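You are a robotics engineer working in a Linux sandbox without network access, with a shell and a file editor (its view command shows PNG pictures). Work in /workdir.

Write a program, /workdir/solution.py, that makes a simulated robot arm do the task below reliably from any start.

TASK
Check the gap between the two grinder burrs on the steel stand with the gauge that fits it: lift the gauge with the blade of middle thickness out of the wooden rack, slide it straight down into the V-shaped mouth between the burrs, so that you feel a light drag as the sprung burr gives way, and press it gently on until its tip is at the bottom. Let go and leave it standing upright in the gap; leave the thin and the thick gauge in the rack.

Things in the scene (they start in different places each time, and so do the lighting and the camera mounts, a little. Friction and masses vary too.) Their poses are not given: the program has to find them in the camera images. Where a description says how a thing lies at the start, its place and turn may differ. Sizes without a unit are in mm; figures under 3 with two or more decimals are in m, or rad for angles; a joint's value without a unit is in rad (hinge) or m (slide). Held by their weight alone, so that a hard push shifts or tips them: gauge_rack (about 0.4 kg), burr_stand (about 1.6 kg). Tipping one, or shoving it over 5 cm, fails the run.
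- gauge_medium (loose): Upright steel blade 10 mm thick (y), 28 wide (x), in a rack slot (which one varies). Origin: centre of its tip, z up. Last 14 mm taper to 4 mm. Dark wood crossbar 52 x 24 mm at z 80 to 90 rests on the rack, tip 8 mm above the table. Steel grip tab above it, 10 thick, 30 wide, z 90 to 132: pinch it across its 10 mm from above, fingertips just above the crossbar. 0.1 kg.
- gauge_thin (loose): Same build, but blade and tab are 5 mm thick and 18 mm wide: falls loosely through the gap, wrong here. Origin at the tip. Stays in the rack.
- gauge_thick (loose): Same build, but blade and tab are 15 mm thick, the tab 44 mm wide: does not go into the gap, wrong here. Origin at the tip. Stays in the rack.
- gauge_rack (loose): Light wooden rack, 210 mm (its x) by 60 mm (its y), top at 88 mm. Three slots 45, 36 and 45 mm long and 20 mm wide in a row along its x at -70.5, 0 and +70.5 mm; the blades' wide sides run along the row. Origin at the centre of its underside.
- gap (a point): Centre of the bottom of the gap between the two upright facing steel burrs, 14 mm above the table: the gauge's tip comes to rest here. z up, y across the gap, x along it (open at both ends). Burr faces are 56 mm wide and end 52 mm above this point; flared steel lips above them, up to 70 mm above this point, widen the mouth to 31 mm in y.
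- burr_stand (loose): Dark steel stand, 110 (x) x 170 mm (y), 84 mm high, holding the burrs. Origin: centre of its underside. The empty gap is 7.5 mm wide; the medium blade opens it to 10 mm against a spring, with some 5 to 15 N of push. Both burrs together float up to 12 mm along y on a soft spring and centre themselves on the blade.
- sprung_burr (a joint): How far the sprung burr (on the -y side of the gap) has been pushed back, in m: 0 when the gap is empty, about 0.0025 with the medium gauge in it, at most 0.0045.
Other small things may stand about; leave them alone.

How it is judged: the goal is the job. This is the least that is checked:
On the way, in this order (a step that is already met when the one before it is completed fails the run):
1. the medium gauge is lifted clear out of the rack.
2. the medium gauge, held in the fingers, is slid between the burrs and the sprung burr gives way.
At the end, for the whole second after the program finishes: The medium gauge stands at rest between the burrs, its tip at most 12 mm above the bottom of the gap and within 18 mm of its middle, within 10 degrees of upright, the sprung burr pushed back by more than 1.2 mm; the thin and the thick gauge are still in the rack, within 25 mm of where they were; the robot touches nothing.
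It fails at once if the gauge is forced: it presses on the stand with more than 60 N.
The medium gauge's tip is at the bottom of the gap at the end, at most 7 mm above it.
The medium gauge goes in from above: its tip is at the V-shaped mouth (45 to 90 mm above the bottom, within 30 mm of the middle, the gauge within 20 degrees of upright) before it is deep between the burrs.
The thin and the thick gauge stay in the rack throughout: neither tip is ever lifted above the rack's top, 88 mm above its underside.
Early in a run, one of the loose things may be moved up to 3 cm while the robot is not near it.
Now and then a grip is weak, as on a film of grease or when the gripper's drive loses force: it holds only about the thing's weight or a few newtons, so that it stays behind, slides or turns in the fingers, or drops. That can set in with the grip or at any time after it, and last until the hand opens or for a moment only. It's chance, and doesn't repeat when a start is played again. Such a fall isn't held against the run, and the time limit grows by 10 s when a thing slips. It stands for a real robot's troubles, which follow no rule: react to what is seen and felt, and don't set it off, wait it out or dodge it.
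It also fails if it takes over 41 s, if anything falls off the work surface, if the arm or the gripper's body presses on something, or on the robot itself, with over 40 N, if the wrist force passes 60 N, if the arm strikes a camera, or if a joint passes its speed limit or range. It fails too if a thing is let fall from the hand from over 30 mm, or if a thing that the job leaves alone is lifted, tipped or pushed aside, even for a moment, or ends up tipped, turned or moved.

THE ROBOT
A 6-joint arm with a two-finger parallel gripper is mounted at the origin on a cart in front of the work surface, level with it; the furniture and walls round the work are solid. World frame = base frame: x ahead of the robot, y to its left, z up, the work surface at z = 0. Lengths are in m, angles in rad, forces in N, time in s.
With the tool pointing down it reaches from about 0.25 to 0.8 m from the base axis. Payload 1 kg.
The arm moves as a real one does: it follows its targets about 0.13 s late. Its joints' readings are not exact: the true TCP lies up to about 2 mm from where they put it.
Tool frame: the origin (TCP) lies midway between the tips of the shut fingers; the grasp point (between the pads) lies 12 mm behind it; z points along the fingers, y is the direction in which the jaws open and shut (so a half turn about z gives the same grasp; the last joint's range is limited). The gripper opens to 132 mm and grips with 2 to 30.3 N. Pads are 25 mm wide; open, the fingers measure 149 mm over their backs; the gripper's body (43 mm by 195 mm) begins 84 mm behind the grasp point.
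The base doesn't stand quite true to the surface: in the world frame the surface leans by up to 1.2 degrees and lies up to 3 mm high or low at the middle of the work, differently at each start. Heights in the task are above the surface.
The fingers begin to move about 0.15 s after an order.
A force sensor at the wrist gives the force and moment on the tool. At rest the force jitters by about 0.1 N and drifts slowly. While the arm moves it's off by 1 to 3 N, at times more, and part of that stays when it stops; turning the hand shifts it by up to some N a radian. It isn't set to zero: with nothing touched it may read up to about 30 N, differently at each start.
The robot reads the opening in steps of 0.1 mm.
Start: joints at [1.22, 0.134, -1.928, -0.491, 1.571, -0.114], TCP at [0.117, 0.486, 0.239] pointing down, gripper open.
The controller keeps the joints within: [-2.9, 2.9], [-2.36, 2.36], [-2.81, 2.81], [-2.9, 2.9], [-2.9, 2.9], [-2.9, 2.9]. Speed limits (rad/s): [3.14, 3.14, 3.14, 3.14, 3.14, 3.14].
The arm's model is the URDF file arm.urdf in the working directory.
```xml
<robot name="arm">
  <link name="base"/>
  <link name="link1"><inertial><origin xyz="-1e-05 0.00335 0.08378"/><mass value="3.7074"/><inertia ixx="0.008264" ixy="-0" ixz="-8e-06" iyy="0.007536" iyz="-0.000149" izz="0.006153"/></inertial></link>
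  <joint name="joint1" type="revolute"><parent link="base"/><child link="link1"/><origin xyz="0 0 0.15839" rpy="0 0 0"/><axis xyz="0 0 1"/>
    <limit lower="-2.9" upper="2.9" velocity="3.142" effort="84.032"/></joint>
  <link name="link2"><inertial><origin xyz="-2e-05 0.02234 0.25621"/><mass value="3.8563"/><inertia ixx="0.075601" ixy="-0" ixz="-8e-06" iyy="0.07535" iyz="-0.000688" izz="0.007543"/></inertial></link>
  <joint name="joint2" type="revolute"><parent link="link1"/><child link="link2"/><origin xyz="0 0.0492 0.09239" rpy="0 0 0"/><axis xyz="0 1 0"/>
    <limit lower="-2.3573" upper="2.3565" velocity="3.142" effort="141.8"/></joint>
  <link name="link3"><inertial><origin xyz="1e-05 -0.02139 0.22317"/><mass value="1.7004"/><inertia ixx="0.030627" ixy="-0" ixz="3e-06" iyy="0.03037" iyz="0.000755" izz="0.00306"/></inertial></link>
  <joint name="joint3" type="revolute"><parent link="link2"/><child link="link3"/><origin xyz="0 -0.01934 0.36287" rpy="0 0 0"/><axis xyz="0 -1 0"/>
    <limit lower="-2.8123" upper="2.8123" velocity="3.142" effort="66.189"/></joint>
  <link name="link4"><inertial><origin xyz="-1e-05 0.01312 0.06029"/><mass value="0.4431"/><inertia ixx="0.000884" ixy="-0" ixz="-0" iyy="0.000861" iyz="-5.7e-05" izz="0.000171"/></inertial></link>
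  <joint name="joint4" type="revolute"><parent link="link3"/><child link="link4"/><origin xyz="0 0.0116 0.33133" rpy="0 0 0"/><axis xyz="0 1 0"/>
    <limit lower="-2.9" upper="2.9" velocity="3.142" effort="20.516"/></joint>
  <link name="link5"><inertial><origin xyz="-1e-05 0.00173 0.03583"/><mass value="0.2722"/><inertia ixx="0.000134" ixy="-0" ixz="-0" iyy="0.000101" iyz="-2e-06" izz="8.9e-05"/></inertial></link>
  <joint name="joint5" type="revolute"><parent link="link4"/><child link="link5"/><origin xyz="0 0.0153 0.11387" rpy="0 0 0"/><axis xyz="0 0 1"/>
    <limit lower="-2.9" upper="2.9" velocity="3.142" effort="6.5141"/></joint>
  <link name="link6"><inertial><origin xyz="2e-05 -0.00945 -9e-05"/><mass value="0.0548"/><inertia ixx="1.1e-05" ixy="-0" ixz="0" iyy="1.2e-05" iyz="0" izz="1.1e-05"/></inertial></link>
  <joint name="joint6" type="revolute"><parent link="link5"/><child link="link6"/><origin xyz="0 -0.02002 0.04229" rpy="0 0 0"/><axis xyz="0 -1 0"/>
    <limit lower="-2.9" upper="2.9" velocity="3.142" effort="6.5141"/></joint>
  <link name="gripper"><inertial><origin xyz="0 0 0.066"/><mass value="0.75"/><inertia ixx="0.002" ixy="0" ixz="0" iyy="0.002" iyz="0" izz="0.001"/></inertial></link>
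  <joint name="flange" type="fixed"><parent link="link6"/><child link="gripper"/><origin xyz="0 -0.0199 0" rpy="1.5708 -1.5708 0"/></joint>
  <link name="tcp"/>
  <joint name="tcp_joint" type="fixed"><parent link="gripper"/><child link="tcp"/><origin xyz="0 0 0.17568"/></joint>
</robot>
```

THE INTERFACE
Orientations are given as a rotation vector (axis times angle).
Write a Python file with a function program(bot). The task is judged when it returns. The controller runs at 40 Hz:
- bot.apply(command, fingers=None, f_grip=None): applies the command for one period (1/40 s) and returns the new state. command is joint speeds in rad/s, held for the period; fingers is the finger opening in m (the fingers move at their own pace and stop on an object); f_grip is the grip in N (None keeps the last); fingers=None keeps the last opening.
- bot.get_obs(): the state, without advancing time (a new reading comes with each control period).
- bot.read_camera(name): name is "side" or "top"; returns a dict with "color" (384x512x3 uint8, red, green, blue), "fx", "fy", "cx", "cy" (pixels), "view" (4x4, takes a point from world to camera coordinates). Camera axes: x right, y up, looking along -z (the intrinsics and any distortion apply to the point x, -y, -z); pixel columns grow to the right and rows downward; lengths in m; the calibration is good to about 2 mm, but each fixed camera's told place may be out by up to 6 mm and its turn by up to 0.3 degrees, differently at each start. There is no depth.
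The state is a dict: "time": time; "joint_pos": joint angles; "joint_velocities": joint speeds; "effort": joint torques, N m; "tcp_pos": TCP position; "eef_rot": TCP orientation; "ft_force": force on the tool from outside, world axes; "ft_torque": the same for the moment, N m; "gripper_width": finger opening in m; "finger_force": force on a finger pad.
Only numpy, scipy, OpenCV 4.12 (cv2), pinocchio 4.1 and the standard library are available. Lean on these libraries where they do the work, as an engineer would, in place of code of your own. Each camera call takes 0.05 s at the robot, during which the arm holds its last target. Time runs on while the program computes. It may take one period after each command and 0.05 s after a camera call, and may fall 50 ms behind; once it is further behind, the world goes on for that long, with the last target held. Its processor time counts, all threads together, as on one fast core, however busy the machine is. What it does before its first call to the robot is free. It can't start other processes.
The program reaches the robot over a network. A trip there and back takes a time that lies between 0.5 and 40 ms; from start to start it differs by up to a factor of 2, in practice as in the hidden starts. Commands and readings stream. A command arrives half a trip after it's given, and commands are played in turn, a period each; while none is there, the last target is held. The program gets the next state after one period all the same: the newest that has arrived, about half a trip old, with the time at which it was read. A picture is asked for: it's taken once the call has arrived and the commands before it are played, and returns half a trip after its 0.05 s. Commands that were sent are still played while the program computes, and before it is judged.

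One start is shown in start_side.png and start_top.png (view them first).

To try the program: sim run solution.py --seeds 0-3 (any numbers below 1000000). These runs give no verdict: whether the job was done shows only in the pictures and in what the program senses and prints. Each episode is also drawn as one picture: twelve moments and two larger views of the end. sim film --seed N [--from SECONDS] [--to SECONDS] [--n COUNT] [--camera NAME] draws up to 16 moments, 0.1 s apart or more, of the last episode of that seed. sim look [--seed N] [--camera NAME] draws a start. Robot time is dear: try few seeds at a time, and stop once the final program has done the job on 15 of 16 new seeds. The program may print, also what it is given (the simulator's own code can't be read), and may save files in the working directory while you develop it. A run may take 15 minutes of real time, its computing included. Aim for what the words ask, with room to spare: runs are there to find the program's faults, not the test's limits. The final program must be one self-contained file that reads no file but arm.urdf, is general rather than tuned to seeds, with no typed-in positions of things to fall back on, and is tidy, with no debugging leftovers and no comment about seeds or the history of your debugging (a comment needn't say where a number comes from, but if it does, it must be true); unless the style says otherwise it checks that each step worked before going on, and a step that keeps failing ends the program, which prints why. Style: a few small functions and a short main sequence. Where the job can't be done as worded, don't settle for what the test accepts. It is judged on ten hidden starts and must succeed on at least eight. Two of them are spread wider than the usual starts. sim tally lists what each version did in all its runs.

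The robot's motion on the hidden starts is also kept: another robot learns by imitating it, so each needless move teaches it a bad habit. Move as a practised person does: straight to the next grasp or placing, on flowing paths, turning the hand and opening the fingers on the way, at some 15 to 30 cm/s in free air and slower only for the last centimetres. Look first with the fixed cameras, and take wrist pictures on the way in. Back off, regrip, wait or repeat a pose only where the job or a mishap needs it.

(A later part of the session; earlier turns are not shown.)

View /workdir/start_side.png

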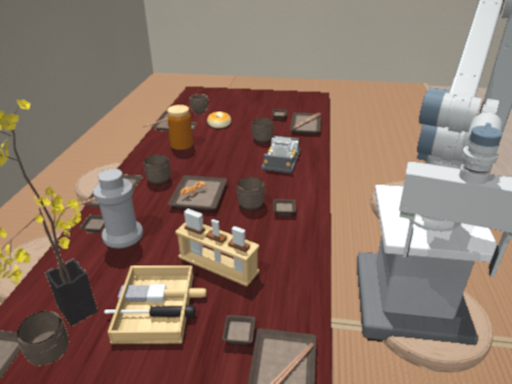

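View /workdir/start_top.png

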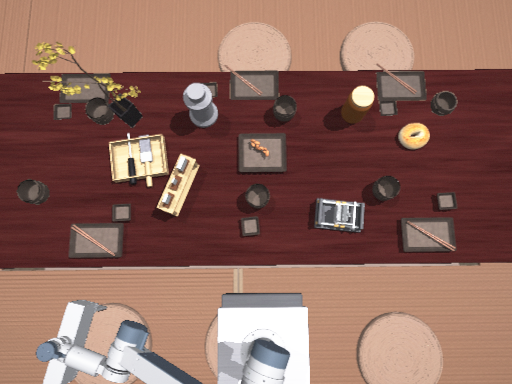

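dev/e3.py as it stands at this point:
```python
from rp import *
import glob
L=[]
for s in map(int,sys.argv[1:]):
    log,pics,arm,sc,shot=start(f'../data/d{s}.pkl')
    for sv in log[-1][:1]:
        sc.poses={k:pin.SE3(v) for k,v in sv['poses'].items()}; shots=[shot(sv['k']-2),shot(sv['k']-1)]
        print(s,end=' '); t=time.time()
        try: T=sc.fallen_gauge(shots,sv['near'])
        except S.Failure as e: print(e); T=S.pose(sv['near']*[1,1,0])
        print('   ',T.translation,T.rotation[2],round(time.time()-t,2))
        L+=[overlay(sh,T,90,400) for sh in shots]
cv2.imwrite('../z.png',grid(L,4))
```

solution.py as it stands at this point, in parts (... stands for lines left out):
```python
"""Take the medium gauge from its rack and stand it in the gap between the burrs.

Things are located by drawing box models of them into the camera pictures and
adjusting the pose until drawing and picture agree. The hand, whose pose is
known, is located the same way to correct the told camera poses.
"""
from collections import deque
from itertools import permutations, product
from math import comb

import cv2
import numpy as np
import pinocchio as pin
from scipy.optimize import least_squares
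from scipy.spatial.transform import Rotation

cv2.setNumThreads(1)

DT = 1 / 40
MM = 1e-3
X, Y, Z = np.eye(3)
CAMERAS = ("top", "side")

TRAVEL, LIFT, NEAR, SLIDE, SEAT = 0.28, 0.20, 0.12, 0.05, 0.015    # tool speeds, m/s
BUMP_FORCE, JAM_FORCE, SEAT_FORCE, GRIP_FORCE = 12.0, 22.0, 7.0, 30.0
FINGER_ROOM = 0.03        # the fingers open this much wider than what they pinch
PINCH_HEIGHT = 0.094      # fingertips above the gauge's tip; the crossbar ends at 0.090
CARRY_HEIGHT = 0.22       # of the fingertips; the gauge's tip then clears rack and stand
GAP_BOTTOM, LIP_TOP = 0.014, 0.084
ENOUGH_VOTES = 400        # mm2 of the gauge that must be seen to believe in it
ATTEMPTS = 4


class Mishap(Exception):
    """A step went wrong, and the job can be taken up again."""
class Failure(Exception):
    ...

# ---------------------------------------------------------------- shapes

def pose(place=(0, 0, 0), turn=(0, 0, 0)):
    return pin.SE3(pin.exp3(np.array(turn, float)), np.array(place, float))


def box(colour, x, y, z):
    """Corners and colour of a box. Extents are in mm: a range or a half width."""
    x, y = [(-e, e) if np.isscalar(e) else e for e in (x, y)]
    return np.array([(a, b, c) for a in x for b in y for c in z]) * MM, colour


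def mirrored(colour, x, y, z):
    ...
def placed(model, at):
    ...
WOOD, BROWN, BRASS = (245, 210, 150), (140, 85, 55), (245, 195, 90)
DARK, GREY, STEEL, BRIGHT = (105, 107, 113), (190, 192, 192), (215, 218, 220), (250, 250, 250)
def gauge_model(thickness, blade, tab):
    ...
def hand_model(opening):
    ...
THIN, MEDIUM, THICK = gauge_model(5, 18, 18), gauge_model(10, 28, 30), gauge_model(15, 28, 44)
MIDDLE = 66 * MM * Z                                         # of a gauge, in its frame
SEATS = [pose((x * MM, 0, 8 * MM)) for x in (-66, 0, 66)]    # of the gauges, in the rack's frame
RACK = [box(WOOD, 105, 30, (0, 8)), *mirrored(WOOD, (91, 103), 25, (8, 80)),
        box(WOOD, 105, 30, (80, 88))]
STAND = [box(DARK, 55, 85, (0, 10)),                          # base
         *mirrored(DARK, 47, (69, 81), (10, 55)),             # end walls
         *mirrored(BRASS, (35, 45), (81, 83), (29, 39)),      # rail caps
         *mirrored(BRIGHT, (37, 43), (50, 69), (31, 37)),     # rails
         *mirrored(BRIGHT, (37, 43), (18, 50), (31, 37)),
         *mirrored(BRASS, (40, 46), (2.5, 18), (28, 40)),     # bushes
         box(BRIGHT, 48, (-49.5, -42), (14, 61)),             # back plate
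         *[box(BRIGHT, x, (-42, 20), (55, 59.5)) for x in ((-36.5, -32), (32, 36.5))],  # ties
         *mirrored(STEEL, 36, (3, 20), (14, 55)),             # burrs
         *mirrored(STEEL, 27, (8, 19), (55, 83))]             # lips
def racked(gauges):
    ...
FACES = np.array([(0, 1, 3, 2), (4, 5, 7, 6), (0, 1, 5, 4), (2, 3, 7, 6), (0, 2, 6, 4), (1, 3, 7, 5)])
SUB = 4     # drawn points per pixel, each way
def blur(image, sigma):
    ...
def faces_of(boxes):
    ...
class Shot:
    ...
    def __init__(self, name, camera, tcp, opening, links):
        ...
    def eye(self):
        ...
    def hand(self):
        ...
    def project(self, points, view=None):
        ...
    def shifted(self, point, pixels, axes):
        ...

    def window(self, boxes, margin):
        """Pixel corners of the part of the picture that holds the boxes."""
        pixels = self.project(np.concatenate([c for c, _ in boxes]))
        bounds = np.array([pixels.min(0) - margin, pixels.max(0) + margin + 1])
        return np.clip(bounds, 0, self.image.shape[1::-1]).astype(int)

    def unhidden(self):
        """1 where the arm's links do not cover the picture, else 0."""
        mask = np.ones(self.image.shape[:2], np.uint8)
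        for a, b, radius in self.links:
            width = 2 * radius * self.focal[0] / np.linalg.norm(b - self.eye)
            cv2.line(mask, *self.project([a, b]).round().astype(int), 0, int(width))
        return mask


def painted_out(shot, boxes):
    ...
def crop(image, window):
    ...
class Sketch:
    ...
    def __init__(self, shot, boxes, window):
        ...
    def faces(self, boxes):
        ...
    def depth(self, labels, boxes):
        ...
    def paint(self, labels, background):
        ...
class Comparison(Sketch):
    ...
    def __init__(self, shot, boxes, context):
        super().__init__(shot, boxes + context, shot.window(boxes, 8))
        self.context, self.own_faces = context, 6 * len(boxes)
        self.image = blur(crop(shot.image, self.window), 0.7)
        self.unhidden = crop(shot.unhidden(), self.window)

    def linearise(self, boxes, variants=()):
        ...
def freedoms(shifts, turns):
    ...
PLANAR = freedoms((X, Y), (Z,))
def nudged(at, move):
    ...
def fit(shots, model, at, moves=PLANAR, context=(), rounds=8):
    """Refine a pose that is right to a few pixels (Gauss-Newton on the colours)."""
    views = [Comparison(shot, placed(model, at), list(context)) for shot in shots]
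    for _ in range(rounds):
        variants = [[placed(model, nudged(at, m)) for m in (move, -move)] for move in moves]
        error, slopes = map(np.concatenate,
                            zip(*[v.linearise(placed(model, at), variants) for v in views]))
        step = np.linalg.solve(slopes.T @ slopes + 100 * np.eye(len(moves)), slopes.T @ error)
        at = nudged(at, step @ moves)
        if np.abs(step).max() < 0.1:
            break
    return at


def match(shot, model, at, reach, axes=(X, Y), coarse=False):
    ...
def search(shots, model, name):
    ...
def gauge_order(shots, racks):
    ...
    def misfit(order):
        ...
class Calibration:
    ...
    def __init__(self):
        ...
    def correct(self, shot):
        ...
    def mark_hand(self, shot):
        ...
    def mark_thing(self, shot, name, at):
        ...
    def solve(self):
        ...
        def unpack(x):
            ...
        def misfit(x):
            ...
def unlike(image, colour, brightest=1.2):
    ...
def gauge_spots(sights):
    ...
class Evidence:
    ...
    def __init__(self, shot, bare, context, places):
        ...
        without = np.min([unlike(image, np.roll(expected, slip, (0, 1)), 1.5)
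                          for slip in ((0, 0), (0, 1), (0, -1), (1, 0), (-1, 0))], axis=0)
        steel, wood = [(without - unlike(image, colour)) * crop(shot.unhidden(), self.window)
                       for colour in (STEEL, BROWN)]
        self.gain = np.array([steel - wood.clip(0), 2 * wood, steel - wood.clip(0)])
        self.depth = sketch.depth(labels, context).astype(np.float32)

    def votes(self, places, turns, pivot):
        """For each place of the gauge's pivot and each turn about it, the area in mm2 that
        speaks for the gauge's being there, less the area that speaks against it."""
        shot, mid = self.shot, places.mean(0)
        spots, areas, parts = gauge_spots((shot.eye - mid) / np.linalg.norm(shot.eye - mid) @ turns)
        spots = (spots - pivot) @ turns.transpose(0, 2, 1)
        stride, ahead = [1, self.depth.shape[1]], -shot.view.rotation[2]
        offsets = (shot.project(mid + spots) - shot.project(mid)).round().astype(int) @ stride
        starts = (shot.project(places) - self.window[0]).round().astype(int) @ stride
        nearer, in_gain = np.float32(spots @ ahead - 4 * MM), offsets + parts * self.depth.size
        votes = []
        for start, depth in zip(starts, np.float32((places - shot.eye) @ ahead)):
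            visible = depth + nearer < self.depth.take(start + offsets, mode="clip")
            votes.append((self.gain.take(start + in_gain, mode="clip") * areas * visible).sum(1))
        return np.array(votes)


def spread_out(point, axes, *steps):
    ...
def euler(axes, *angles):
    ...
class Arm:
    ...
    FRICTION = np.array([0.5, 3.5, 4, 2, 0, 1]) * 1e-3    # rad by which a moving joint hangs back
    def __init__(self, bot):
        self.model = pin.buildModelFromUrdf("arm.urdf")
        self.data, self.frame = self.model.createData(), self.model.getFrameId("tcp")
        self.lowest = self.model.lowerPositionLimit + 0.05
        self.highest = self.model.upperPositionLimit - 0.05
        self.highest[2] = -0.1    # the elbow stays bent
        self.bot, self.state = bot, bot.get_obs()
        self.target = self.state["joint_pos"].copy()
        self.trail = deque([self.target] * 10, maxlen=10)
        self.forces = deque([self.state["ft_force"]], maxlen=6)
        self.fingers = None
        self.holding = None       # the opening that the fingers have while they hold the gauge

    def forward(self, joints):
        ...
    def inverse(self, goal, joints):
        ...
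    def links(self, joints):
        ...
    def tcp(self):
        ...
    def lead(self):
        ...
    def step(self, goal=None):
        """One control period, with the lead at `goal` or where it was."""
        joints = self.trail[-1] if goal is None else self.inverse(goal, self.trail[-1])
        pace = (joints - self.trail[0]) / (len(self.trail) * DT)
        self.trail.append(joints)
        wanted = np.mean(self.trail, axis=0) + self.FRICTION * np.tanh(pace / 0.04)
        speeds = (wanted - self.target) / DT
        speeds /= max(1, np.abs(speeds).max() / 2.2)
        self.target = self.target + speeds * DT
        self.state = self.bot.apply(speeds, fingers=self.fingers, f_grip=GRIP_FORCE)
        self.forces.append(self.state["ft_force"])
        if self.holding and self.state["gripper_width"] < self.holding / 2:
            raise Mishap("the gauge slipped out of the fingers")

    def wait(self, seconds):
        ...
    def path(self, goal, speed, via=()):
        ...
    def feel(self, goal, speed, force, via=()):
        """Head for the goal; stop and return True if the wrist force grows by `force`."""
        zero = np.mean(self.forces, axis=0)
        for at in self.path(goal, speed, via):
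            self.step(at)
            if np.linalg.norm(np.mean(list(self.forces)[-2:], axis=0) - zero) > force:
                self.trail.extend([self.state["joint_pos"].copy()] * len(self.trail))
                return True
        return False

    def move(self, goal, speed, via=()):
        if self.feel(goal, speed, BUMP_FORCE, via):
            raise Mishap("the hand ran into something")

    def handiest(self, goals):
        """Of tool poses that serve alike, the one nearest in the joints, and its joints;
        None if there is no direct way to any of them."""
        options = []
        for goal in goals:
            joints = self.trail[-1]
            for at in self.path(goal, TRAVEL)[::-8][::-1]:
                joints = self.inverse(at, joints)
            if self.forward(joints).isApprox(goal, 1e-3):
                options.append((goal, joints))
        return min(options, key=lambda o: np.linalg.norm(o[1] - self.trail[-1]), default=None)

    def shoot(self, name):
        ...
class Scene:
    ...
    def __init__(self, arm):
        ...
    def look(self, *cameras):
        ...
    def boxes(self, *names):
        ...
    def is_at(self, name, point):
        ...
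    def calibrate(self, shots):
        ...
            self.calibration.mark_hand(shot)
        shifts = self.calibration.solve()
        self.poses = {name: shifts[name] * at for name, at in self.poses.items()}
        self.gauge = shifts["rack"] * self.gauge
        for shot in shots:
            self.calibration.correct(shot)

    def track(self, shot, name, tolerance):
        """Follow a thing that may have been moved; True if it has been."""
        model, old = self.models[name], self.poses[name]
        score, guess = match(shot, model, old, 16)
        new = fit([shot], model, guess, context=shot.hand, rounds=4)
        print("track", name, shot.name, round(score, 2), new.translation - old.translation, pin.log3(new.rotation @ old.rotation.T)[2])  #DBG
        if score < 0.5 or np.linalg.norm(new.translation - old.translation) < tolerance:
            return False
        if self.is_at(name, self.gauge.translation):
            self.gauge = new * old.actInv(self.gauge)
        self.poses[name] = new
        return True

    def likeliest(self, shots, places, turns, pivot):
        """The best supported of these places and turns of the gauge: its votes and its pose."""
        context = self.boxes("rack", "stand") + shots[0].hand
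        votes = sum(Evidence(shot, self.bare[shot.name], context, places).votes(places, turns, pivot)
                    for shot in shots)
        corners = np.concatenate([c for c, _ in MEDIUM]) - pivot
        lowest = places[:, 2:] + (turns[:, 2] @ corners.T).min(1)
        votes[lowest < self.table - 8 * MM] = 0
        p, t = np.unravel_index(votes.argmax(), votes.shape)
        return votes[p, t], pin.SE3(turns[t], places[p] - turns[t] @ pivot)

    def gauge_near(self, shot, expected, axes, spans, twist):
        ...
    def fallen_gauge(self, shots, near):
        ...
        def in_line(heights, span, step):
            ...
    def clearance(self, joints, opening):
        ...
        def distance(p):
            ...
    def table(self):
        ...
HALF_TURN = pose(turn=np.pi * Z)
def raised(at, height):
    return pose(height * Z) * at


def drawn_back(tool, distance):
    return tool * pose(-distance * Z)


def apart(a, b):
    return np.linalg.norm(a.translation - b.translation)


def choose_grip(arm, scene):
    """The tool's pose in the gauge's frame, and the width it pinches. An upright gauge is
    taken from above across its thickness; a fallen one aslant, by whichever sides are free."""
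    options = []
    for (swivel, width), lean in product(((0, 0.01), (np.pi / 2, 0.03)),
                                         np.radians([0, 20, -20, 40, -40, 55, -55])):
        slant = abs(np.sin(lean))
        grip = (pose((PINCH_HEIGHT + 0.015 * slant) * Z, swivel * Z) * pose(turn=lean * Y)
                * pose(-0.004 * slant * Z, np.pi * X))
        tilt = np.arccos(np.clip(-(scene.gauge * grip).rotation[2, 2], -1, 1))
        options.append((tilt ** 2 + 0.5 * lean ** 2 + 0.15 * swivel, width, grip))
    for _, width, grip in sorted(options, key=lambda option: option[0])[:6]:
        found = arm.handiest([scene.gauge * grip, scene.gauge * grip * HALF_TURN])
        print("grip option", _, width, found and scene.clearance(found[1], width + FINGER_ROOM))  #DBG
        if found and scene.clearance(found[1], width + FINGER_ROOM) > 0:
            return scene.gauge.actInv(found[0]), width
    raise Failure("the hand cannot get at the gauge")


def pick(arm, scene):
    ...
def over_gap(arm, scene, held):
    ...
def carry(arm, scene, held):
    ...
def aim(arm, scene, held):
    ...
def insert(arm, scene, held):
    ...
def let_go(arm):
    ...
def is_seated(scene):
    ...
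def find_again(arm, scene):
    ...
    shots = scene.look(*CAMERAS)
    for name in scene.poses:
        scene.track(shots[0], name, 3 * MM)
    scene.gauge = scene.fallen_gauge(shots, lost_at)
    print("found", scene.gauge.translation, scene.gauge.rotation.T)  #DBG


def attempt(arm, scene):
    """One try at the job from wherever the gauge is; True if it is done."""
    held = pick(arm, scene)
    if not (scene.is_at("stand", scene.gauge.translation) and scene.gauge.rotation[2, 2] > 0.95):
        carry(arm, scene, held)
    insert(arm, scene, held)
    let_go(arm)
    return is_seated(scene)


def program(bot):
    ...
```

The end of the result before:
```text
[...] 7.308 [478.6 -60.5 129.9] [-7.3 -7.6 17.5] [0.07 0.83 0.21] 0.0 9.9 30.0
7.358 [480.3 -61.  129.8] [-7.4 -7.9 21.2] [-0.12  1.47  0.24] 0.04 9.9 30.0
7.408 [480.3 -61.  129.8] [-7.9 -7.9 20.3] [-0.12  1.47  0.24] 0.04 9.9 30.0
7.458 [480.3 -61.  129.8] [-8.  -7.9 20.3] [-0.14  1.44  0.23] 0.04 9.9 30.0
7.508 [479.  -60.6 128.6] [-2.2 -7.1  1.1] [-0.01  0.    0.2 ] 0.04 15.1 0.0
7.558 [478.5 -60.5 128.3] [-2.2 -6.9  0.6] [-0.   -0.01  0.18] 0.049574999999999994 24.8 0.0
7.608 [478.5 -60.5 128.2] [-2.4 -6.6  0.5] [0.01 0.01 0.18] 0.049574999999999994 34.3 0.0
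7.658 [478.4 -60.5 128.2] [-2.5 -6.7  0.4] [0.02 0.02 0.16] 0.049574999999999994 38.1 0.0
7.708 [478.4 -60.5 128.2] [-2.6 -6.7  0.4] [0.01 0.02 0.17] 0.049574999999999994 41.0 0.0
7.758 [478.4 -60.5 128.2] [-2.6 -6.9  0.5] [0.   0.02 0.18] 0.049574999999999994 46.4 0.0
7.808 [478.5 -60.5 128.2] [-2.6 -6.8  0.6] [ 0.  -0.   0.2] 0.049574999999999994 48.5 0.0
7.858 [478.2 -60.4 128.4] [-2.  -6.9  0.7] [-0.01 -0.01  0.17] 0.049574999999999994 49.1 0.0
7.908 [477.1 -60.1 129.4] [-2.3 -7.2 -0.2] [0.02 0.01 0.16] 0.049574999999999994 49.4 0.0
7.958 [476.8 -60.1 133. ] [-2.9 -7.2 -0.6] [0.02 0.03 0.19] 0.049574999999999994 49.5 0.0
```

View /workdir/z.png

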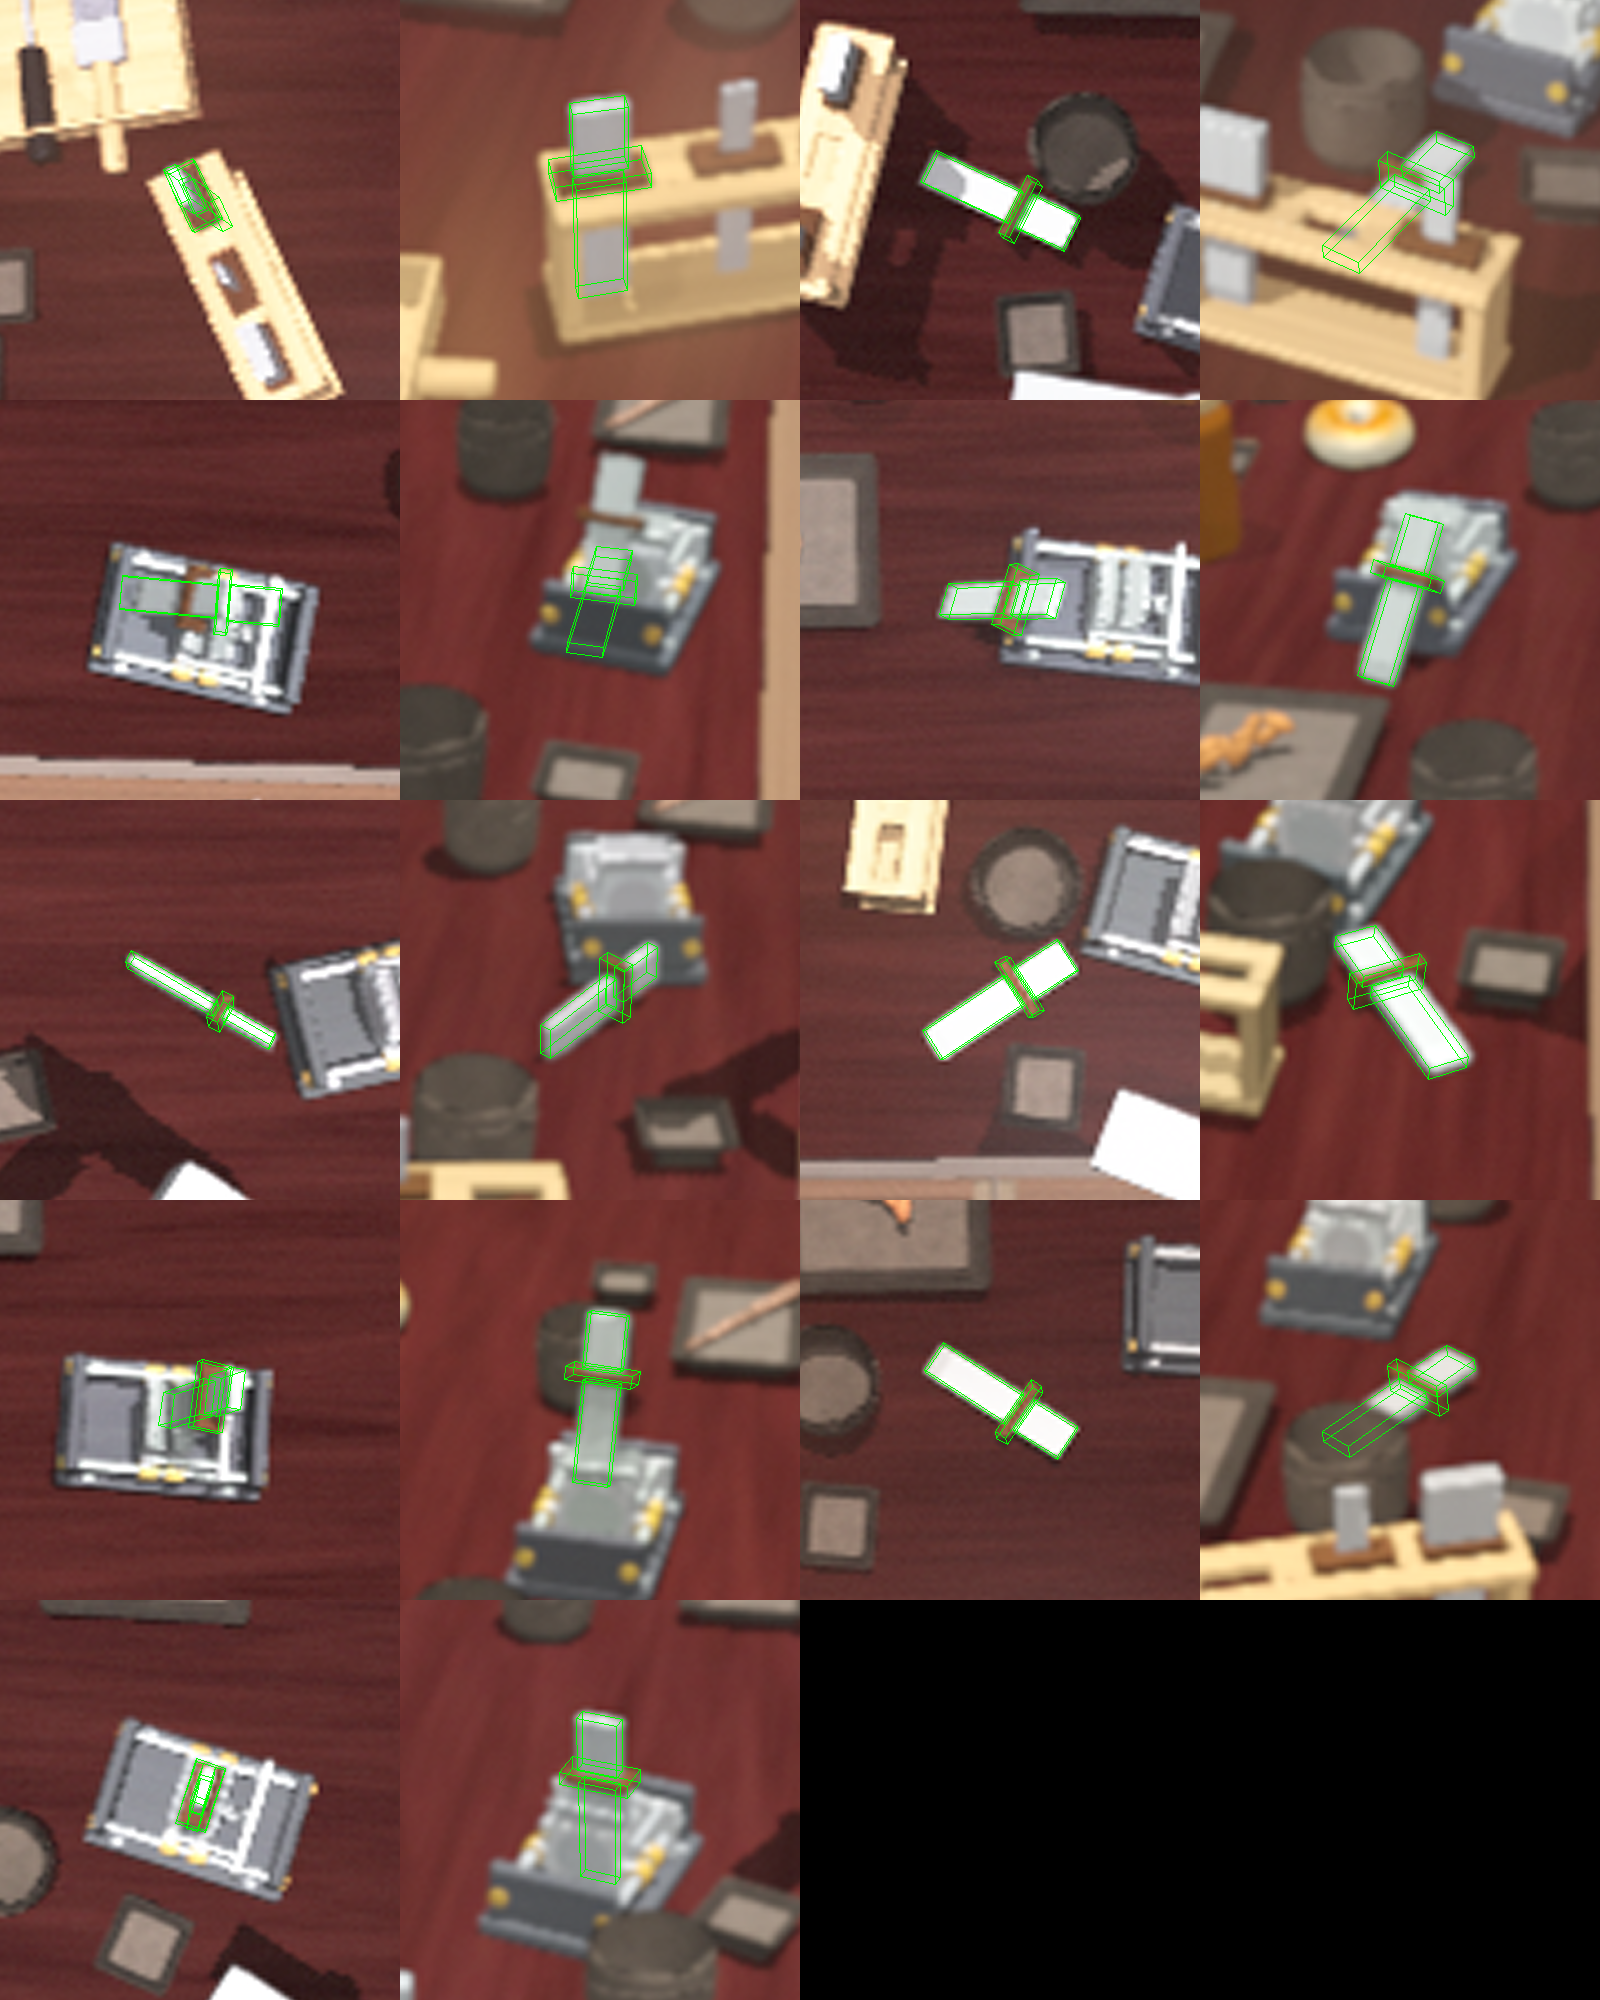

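```bash
cd /workdir; python - <<'E'
s=open('solution.py').read()
def sub(a,b,new):
    global s
    i=s.index(a); j=s.index(b,i) if b else len(s); s=s[:i]+new+s[j:]
def rep(a,b):
    global s
    assert a in s,a; s=s.replace(a,b)
rep("PINCH_HEIGHT = 0.094","PINCH_HEIGHT = 0.093")
rep("FINGER_ROOM = 0.03        # the fingers open this much wider than what they pinch\n","OPENING = {0.01: 0.04, 0.03: 0.048}    # of the fingers, for the tab's thickness and its width\n")
rep('''    def unhidden(self):''','''    def within(self, boxes, window):
        """Those of the boxes that may show in this part of the picture."""
        pixels = self.project(np.reshape([c for c, _ in boxes], (-1, 8, 3)))
        return list(compress(boxes, ((pixels.max(1) > window[0]) & (pixels.min(1) < window[1])).all(1)))

    def unhidden(self):''')
rep("import permutations, product","import compress, permutations, product")
rep('''        super().__init__(shot, boxes + context, shot.window(boxes, 8))
        self.context, self.own_faces = context, 6 * len(boxes)
''','''        window = shot.window(boxes, 8)
        self.context, self.own_faces = shot.within(context, window), 6 * len(boxes)
        super().__init__(shot, boxes + self.context, window)
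''')
rep("placed(model, at), list(context))","placed(model, at), context)")
rep("self.forces = deque([self.state[\"ft_force\"]], maxlen=6)","self.forces = deque([self.state[\"ft_force\"]], maxlen=3)")
rep('''            raise Mishap("the gauge slipped out of the fingers")
''','''            self.stop_at(self.target)
            raise Mishap("the gauge slipped out of the fingers")

    def stop_at(self, joints):
        self.trail.extend([joints.copy()] * len(self.trail))
''')
rep('''            if np.linalg.norm(np.mean(list(self.forces)[-2:], axis=0) - zero) > force:
                self.trail.extend([self.state["joint_pos"].copy()] * len(self.trail))
''','''            if np.linalg.norm(self.state["ft_force"] - zero) > force:
                self.stop_at(self.state["joint_pos"])
''')
sub("    def handiest(self, goals):","    def shoot",'''    def ways_to(self, goals):
        """Those of the tool poses that there is a direct way to, each with the joint angles
        there, the nearest first."""
        ways = []
        for goal in goals:
            joints = self.trail[-1]
            for at in self.path(goal, TRAVEL)[::-10][::-1]:
                joints = self.inverse(at, joints)
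            if self.forward(joints).isApprox(goal, 1e-3):
                ways.append((goal, joints))
        return sorted(ways, key=lambda way: np.linalg.norm(way[1] - self.trail[-1]))

''')
sub("    def track(self","    def likeliest",'''    def track(self, shot, name):
        """Follow a thing that may have been moved; True if it has been."""
        model, old = self.models[name], self.poses[name]
        score, new = match(shot, model, old, 16)
        print("track", name, shot.name, round(score, 2), new.translation - old.translation)  #DBG
        if score < 0.5 or apart(new, old) < MM:
            return False
        new = fit([shot], model, new, context=shot.hand, rounds=3)
        print("   fit", new.translation - old.translation, pin.log3(new.rotation @ old.rotation.T)[2])  #DBG
        if apart(new, old) < 3 * MM:
            return False
        if self.is_at(name, self.gauge.translation):
            self.gauge = new * old.actInv(self.gauge)
        self.poses[name] = new
        return True

    def evidence(self, shots, places):
        context = self.boxes("rack", "stand") + shots[0].hand
        return [Evidence(shot, self.bare[shot.name], context, places) for shot in shots]

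''')
sub("    def likeliest","    @property\n    def table",'''    def likeliest(self, views, places, turns, pivot=MIDDLE):
        """The best supported of these places and turns of the gauge: its votes and its pose."""
        votes = sum(view.votes(places, turns, pivot) for view in views)
        corners = np.concatenate([c for c, _ in MEDIUM]) - pivot
        votes[places[:, 2:] + (turns[:, 2] @ corners.T).min(1) < self.table - 8 * MM] = 0
        p, t = np.unravel_index(votes.argmax(), votes.shape)
        return votes[p, t], pin.SE3(turns[t], places[p] - turns[t] @ pivot)

    def gauge_near(self, shot, expected, axes, spans, twist=0):
        """The gauge's pose if it is seen about where expected, else None. It may have shifted
        along two axes by up to `spans` (mm), and turned in their plane by `twist` (degrees)."""
        normal = np.cross(*axes)
        places = spread_out(expected.act(MIDDLE), axes, *(range(-s, s + 1, 3) for s in spans))
        turns = np.array([pin.exp3(np.radians(a) * normal) for a in range(-twist, twist + 1, 5)])
        votes, guess = self.likeliest(self.evidence([shot], places), places, turns @ expected.rotation)
        print("gauge near", round(votes), expected.actInv(guess).translation)  #DBG
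        if votes < ENOUGH_VOTES:
            return None
        seen = fit([shot], MEDIUM, guess, freedoms(axes, [normal] if twist else []),
                   self.boxes("rack", "stand") + shot.hand, rounds=4)
        d = expected.actInv(seen); print("   fit", d.translation, pin.log3(d.rotation))  #DBG
        return seen

    def fallen_gauge(self, shots, near):
        """The gauge's pose, wherever round this point it has come down."""
        context, stand = self.boxes("rack", "stand"), self.poses["stand"]
        below = np.r_[near[:2], self.table]
        space = spread_out(below, (X, Y, Z), *[range(-200, 201, 8)] * 2, range(15, 150, 8))
        floor = spread_out(below + 10 * MM * Z, (X, Y), *[range(-200, 201, 4)] * 2)
        views = self.evidence(shots, space)

        def promising(places, count):
            return places[np.argsort(sum(view.promise(places) for view in views))[-count:]]

        # Lying flat, the gauge rests on its tip and on one edge of the crossbar.
        flat = self.likeliest(views, promising(floor, 400), euler("ZX", range(0, 360, 8), [83]))
        askew = self.likeliest(views, promising(space, 700),
                               euler("ZXZ", range(0, 360, 12), range(6, 125, 12), (0, 90)))
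        in_gap = spread_out(stand.translation, stand.rotation.T[::2], range(-21, 22, 3), range(14, 67, 3))
        leans = stand.rotation @ euler("XY", range(-36, 37, 4), range(-16, 17, 4))
        standing = self.likeliest(self.evidence(shots, in_gap), in_gap, leans, np.zeros(3))
        votes, guess = max(standing, askew, key=lambda vote: vote[0])
        print("votes", flat[0], standing[0], askew[0])  #DBG
        if max(votes, flat[0]) < ENOUGH_VOTES:
            raise Failure("the gauge fell and is not to be seen")
        if flat[0] > 0.9 * votes:
            return fit(shots[:1], MEDIUM, flat[1], PLANAR, context)
        return fit(shots, MEDIUM, guess, freedoms((X, Y, Z), (X, Y, Z)), context, rounds=12)

    def free_pose(self, goals, opening):
        """The handiest of these tool poses in which the hand and the wrist keep clear of the
        table, the rack and the stand, or None."""
        _, normals, offsets = faces_of(self.boxes("rack", "stand"))
        mix = np.array(list(product(np.linspace(0, 1, 6), repeat=3)))

        def clear(points, margin):
            things = (normals @ points.T - offsets[..., None]).max(1).min()
            return min(things, points[:, 2].min() - self.table) > margin

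        for goal, joints in self.arm.ways_to(goals):
            hand = [c[0] + mix @ (c[[4, 2, 1]] - c[0]) for c, _ in placed(hand_model(opening), goal)]
            if clear(np.concatenate(hand), 0) and all(clear(np.linspace(a, b, 5), radius + 0.03)
                                                      for a, b, radius in self.arm.links(joints)):
                return goal
        return None

''')
rep('''    def votes(self, places, turns, pivot):''','''    def promise(self, places):
        """How much speaks for the gauge in the neighbourhood of each place."""
        radius = 0.02 * self.shot.focal[0] / np.linalg.norm(places.mean(0) - self.shot.eye)
        column, row = (self.shot.project(places) - self.window[0]).T
        return map_coordinates(blur(self.gain.max(0).clip(0.3) - 0.3, radius), (row, column), order=0)

    def votes(self, places, turns, pivot):''')
rep("from scipy.optimize","from scipy.ndimage import map_coordinates\nfrom scipy.optimize")
rep('''def apart(a, b):
    return np.linalg.norm(a.translation - b.translation)


''','')
rep('''def box(colour''','''def apart(a, b):
    return np.linalg.norm(a.translation - b.translation)


def angle_between(a, b):
    return np.linalg.norm(pin.log3(a.rotation.T @ b.rotation))


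def box(colour''')
sub("def choose_grip","def attempt",'''def choose_grip(scene):
    """The tool's pose in the gauge's frame, and the width it pinches. An upright gauge is
    taken from above across its thickness; a fallen one aslant, by whichever sides are free."""
    options = []
    for (swivel, width), lean in product(((0, 0.01), (np.pi / 2, 0.03)),
                                         np.radians([0, 20, -20, 40, -40, 55, -55, 68, -68])):
        slant = abs(np.sin(lean))
        grip = (pose((PINCH_HEIGHT + 0.018 * slant) * Z, swivel * Z) * pose(turn=lean * Y)
                * pose(-0.004 * slant * Z, np.pi * X))
        tilt = np.arccos(np.clip(-(scene.gauge * grip).rotation[2, 2], -1, 1))
        if tilt < np.radians(60):
            options.append((tilt ** 2 + 0.5 * lean ** 2 + 0.15 * swivel, width, grip))
    for _, width, grip in sorted(options, key=lambda option: option[0]):
        tool = scene.free_pose([scene.gauge * grip, scene.gauge * grip * HALF_TURN], OPENING[width])
        print("grip option", round(_, 2), width, np.degrees(np.arccos(-grip.rotation[2, 2])).round(), tool is not None)  #DBG
        if tool is not None:
            return scene.gauge.actInv(tool), width
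    raise Failure("the hand cannot get at the gauge")


def pick(arm, scene):
    """Pinch the gauge's tab; returns the gauge's pose in the tool frame."""
    grip, width = choose_grip(scene)
    in_rack = scene.is_at("rack", scene.gauge.translation)
    arm.fingers = OPENING[width]
    ready = drawn_back(scene.gauge * grip, 0.06)
    if apart(arm.lead, ready) < 0.05:
        arm.move(ready, NEAR)
    else:
        arm.move(ready, TRAVEL, via=[raised(ready, 0.07).translation])
        if in_rack and scene.track(*scene.look("side"), "rack"):
            arm.move(drawn_back(scene.gauge * grip, 0.06), NEAR)
    arm.move(scene.gauge * grip, NEAR)
    arm.wait(0.15)
    arm.fingers = 0.0
    arm.wait(0.15)
    if in_rack:
        scene.calibrate(scene.look(*CAMERAS))
    for _ in range(20):
        arm.step()
        if arm.state["finger_force"] > 1 and abs(arm.state["gripper_width"] - width) < 2 * MM:
            arm.holding = width
            miss = arm.tcp.actInv(scene.gauge * grip).translation
            print("grip", arm.state["time"], arm.state["gripper_width"], arm.state["finger_force"], miss)  #DBG
            return pose(miss * [1, 0, 1]) * grip.inverse()
    raise Mishap(f"the fingers closed to {arm.state['gripper_width'] / MM:.1f} mm, not on the tab")


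def over_gap(scene, held, height):
    """The tool pose that holds the gauge upright, its tip this high above the gap's bottom."""
    return scene.poses["stand"] * pose((GAP_BOTTOM + height) * Z) * held.inverse()


def tip_height(scene, tool, held):
    return (tool * held).translation[2] - scene.poses["stand"].translation[2] - GAP_BOTTOM


def way_round(arm, scene, held):
    """The gauge goes in either way round; `held` for the way that suits the arm."""
    tool = scene.free_pose([over_gap(scene, h, 0) for h in (held, held * HALF_TURN)], arm.holding)
    if tool is None:
        raise Failure("the hand cannot reach the gap")
    return tool.actInv(over_gap(scene, pose(), 0))


def carry(arm, scene, held):
    """Lift the gauge straight up and swing it over to above the mouth."""
    arm.move(raised(arm.lead, max(CARRY_HEIGHT - arm.lead.translation[2], 0.02)), LIFT)
    scene.track(*scene.look("top"), "stand")
    above = over_gap(scene, held, MOUTH + 0.03)
    arch = min(0.06, apart(arm.lead, above) / 4)
    arm.move(above, TRAVEL, via=[raised(at, arch).translation for at in (arm.lead, above)])


def aim(arm, scene, held):
    """Above the mouth: make up for a stand that has moved or a gauge that has shifted
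    between the pads. Returns the gauge's pose in the tool frame."""
    shot, = scene.look("side")
    moved, expected = scene.track(shot, "stand"), shot.tcp * held
    seen = scene.gauge_near(shot, expected, shot.tcp.rotation.T[::2], (18, 36), 20)
    if seen is not None and (apart(seen, expected) > 5 * MM or angle_between(seen, expected) > 0.07):
        moved, held = True, shot.tcp.actInv(seen)
    if moved:
        arm.move(over_gap(scene, held, MOUTH + 0.03), NEAR)
    return held


def insert(arm, scene, held):
    """Slide the gauge into the gap and press it on until the bottom is felt."""
    for _ in range(ATTEMPTS):
        if tip_height(scene, arm.lead, held) > MOUTH:
            held = aim(arm, scene, held)
        start = min(tip_height(scene, arm.lead, held), MOUTH + 0.005)
        # A weak grip lets the gauge ride up until the crossbar meets the fingertips.
        beyond = max(0, held.inverse().translation[2] - PINCH_HEIGHT) + 0.018
        stages = (start, NEAR, BUMP_FORCE), (0.005, SLIDE, JAM_FORCE), (-beyond, SEAT, SEAT_FORCE)
        felt = any(arm.feel(over_gap(scene, held, height), *push) for height, *push in stages)
        left = tip_height(scene, arm.tcp, held)
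        print("stopped", arm.state["time"], felt, left)  #DBG
        if left < 0.03:
            scene.gauge = over_gap(scene, pose(), 0)
            return
        print(f"The blade stuck {left / MM:.0f} mm above the bottom; drawing it out again.")
        arm.move(raised(arm.lead, MOUTH + 0.03 - left), NEAR)
        arm.wait(0.2)
    raise Failure("the blade does not go into the gap")


def let_go(arm, distance=0.08):
    """Open the fingers and draw them back off the tab."""
    wide = arm.state["gripper_width"] > 0.027
    arm.fingers, arm.holding = OPENING[0.03 if wide else 0.01], None
    arm.wait(0.25)
    arm.feel(drawn_back(arm.lead, distance), LIFT, JAM_FORCE)
    arm.wait(0.25)


def is_seated(scene):
    """Look whether the gauge stands upright on the bottom of the gap."""
    bottom = over_gap(scene, pose(), 0)
    seen = scene.gauge_near(*scene.look("side"), bottom, bottom.rotation.T[::2], (12, 48), 10)
    if seen is None:
        raise Mishap("the gauge is not seen in the gap")
    scene.gauge, (along, _, high) = seen, bottom.actInv(seen).translation
    return abs(along) < 0.015 and high < 0.005 and angle_between(seen, bottom) < np.radians(8)


def find_again(arm, scene):
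    """After a mishap: see whether the gauge has stayed where it was, else search for it."""
    lost_at = arm.tcp.translation
    let_go(arm, np.clip(0.18 - arm.lead.translation[2], 0, 0.08))
    shot, = scene.look("side")
    scene.track(shot, "rack")
    seen = scene.gauge_near(shot, scene.gauge, (X, Y), (9, 6))
    if seen is not None:
        scene.gauge = seen
        return
    bearing = np.arctan2(lost_at[1], lost_at[0]) - 0.4
    aside = pose(turn=bearing * Z) * pose((0.29, 0, 0.28), np.pi * X)
    arm.move(raised(arm.lead, max(CARRY_HEIGHT - arm.lead.translation[2], 0)), LIFT)
    arm.move(arm.ways_to([aside, aside * HALF_TURN])[0][0], TRAVEL)
    arm.wait(0.3)
    shots = scene.look(*CAMERAS)
    for name in ("rack", "stand"):
        scene.track(shots[0], name)
    scene.gauge = scene.fallen_gauge(shots, lost_at)
    print("found", scene.gauge.translation, scene.gauge.rotation[2])  #DBG


''')
rep("    held = pick(arm, scene)\n","    held = way_round(arm, scene, pick(arm, scene))\n")
rep("GAP_BOTTOM, LIP_TOP = 0.014, 0.084","GAP_BOTTOM = 0.014        # above the table\nMOUTH = 0.07              # top of the lips above the gap's bottom")
open('solution.py','w').write(s)
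E
cd dev; OMP_NUM_THREADS=1 python e3.py 10 11 12 13 14 15 16 17 18
```

View /workdir/z.png

```text
10 votes -1577.7585 -3479.583 1325.2529
    [0.5545 0.3287 0.0131] [-0.0061 -0.001   1.    ] 0.71
11 votes 4466.5083 -3337.3667 4123.6934
    [0.5127 0.1557 0.0005] [0.     0.9925 0.1219] 0.5
12 votes 397.96 39.63492 619.1455
    [ 0.4232 -0.2816  0.1088] [-0.0499  0.9631  0.2645] 0.79
13 votes 2750.9824 -2183.4688 4004.6104
    [ 0.6675 -0.1554 -0.0049] [-0.0211  0.5885  0.8082] 0.69
14 votes 2114.186 -3375.4678 3332.0708
    [ 0.4958 -0.1066  0.0144] [ 0.9864 -0.0575  0.154 ] 0.74
15 votes 5830.75 -3324.5818 5336.818
    [0.3871 0.1324 0.002 ] [0.     0.9925 0.1219] 0.68
16 votes 338.56073 2692.1545 2809.0781
    [ 0.5019 -0.214   0.0631] [-0.0536  0.0166  0.9984] 0.64
17 votes 4332.629 -3076.0896 4291.18
    [ 0.5882 -0.0465  0.0053] [0.     0.9925 0.1219] 0.36
18 votes -1908.7085 778.2777 365.8023
    [ 0.4762 -0.0585  0.016 ] [-0.0103 -0.0091  0.9999] 0.61
```

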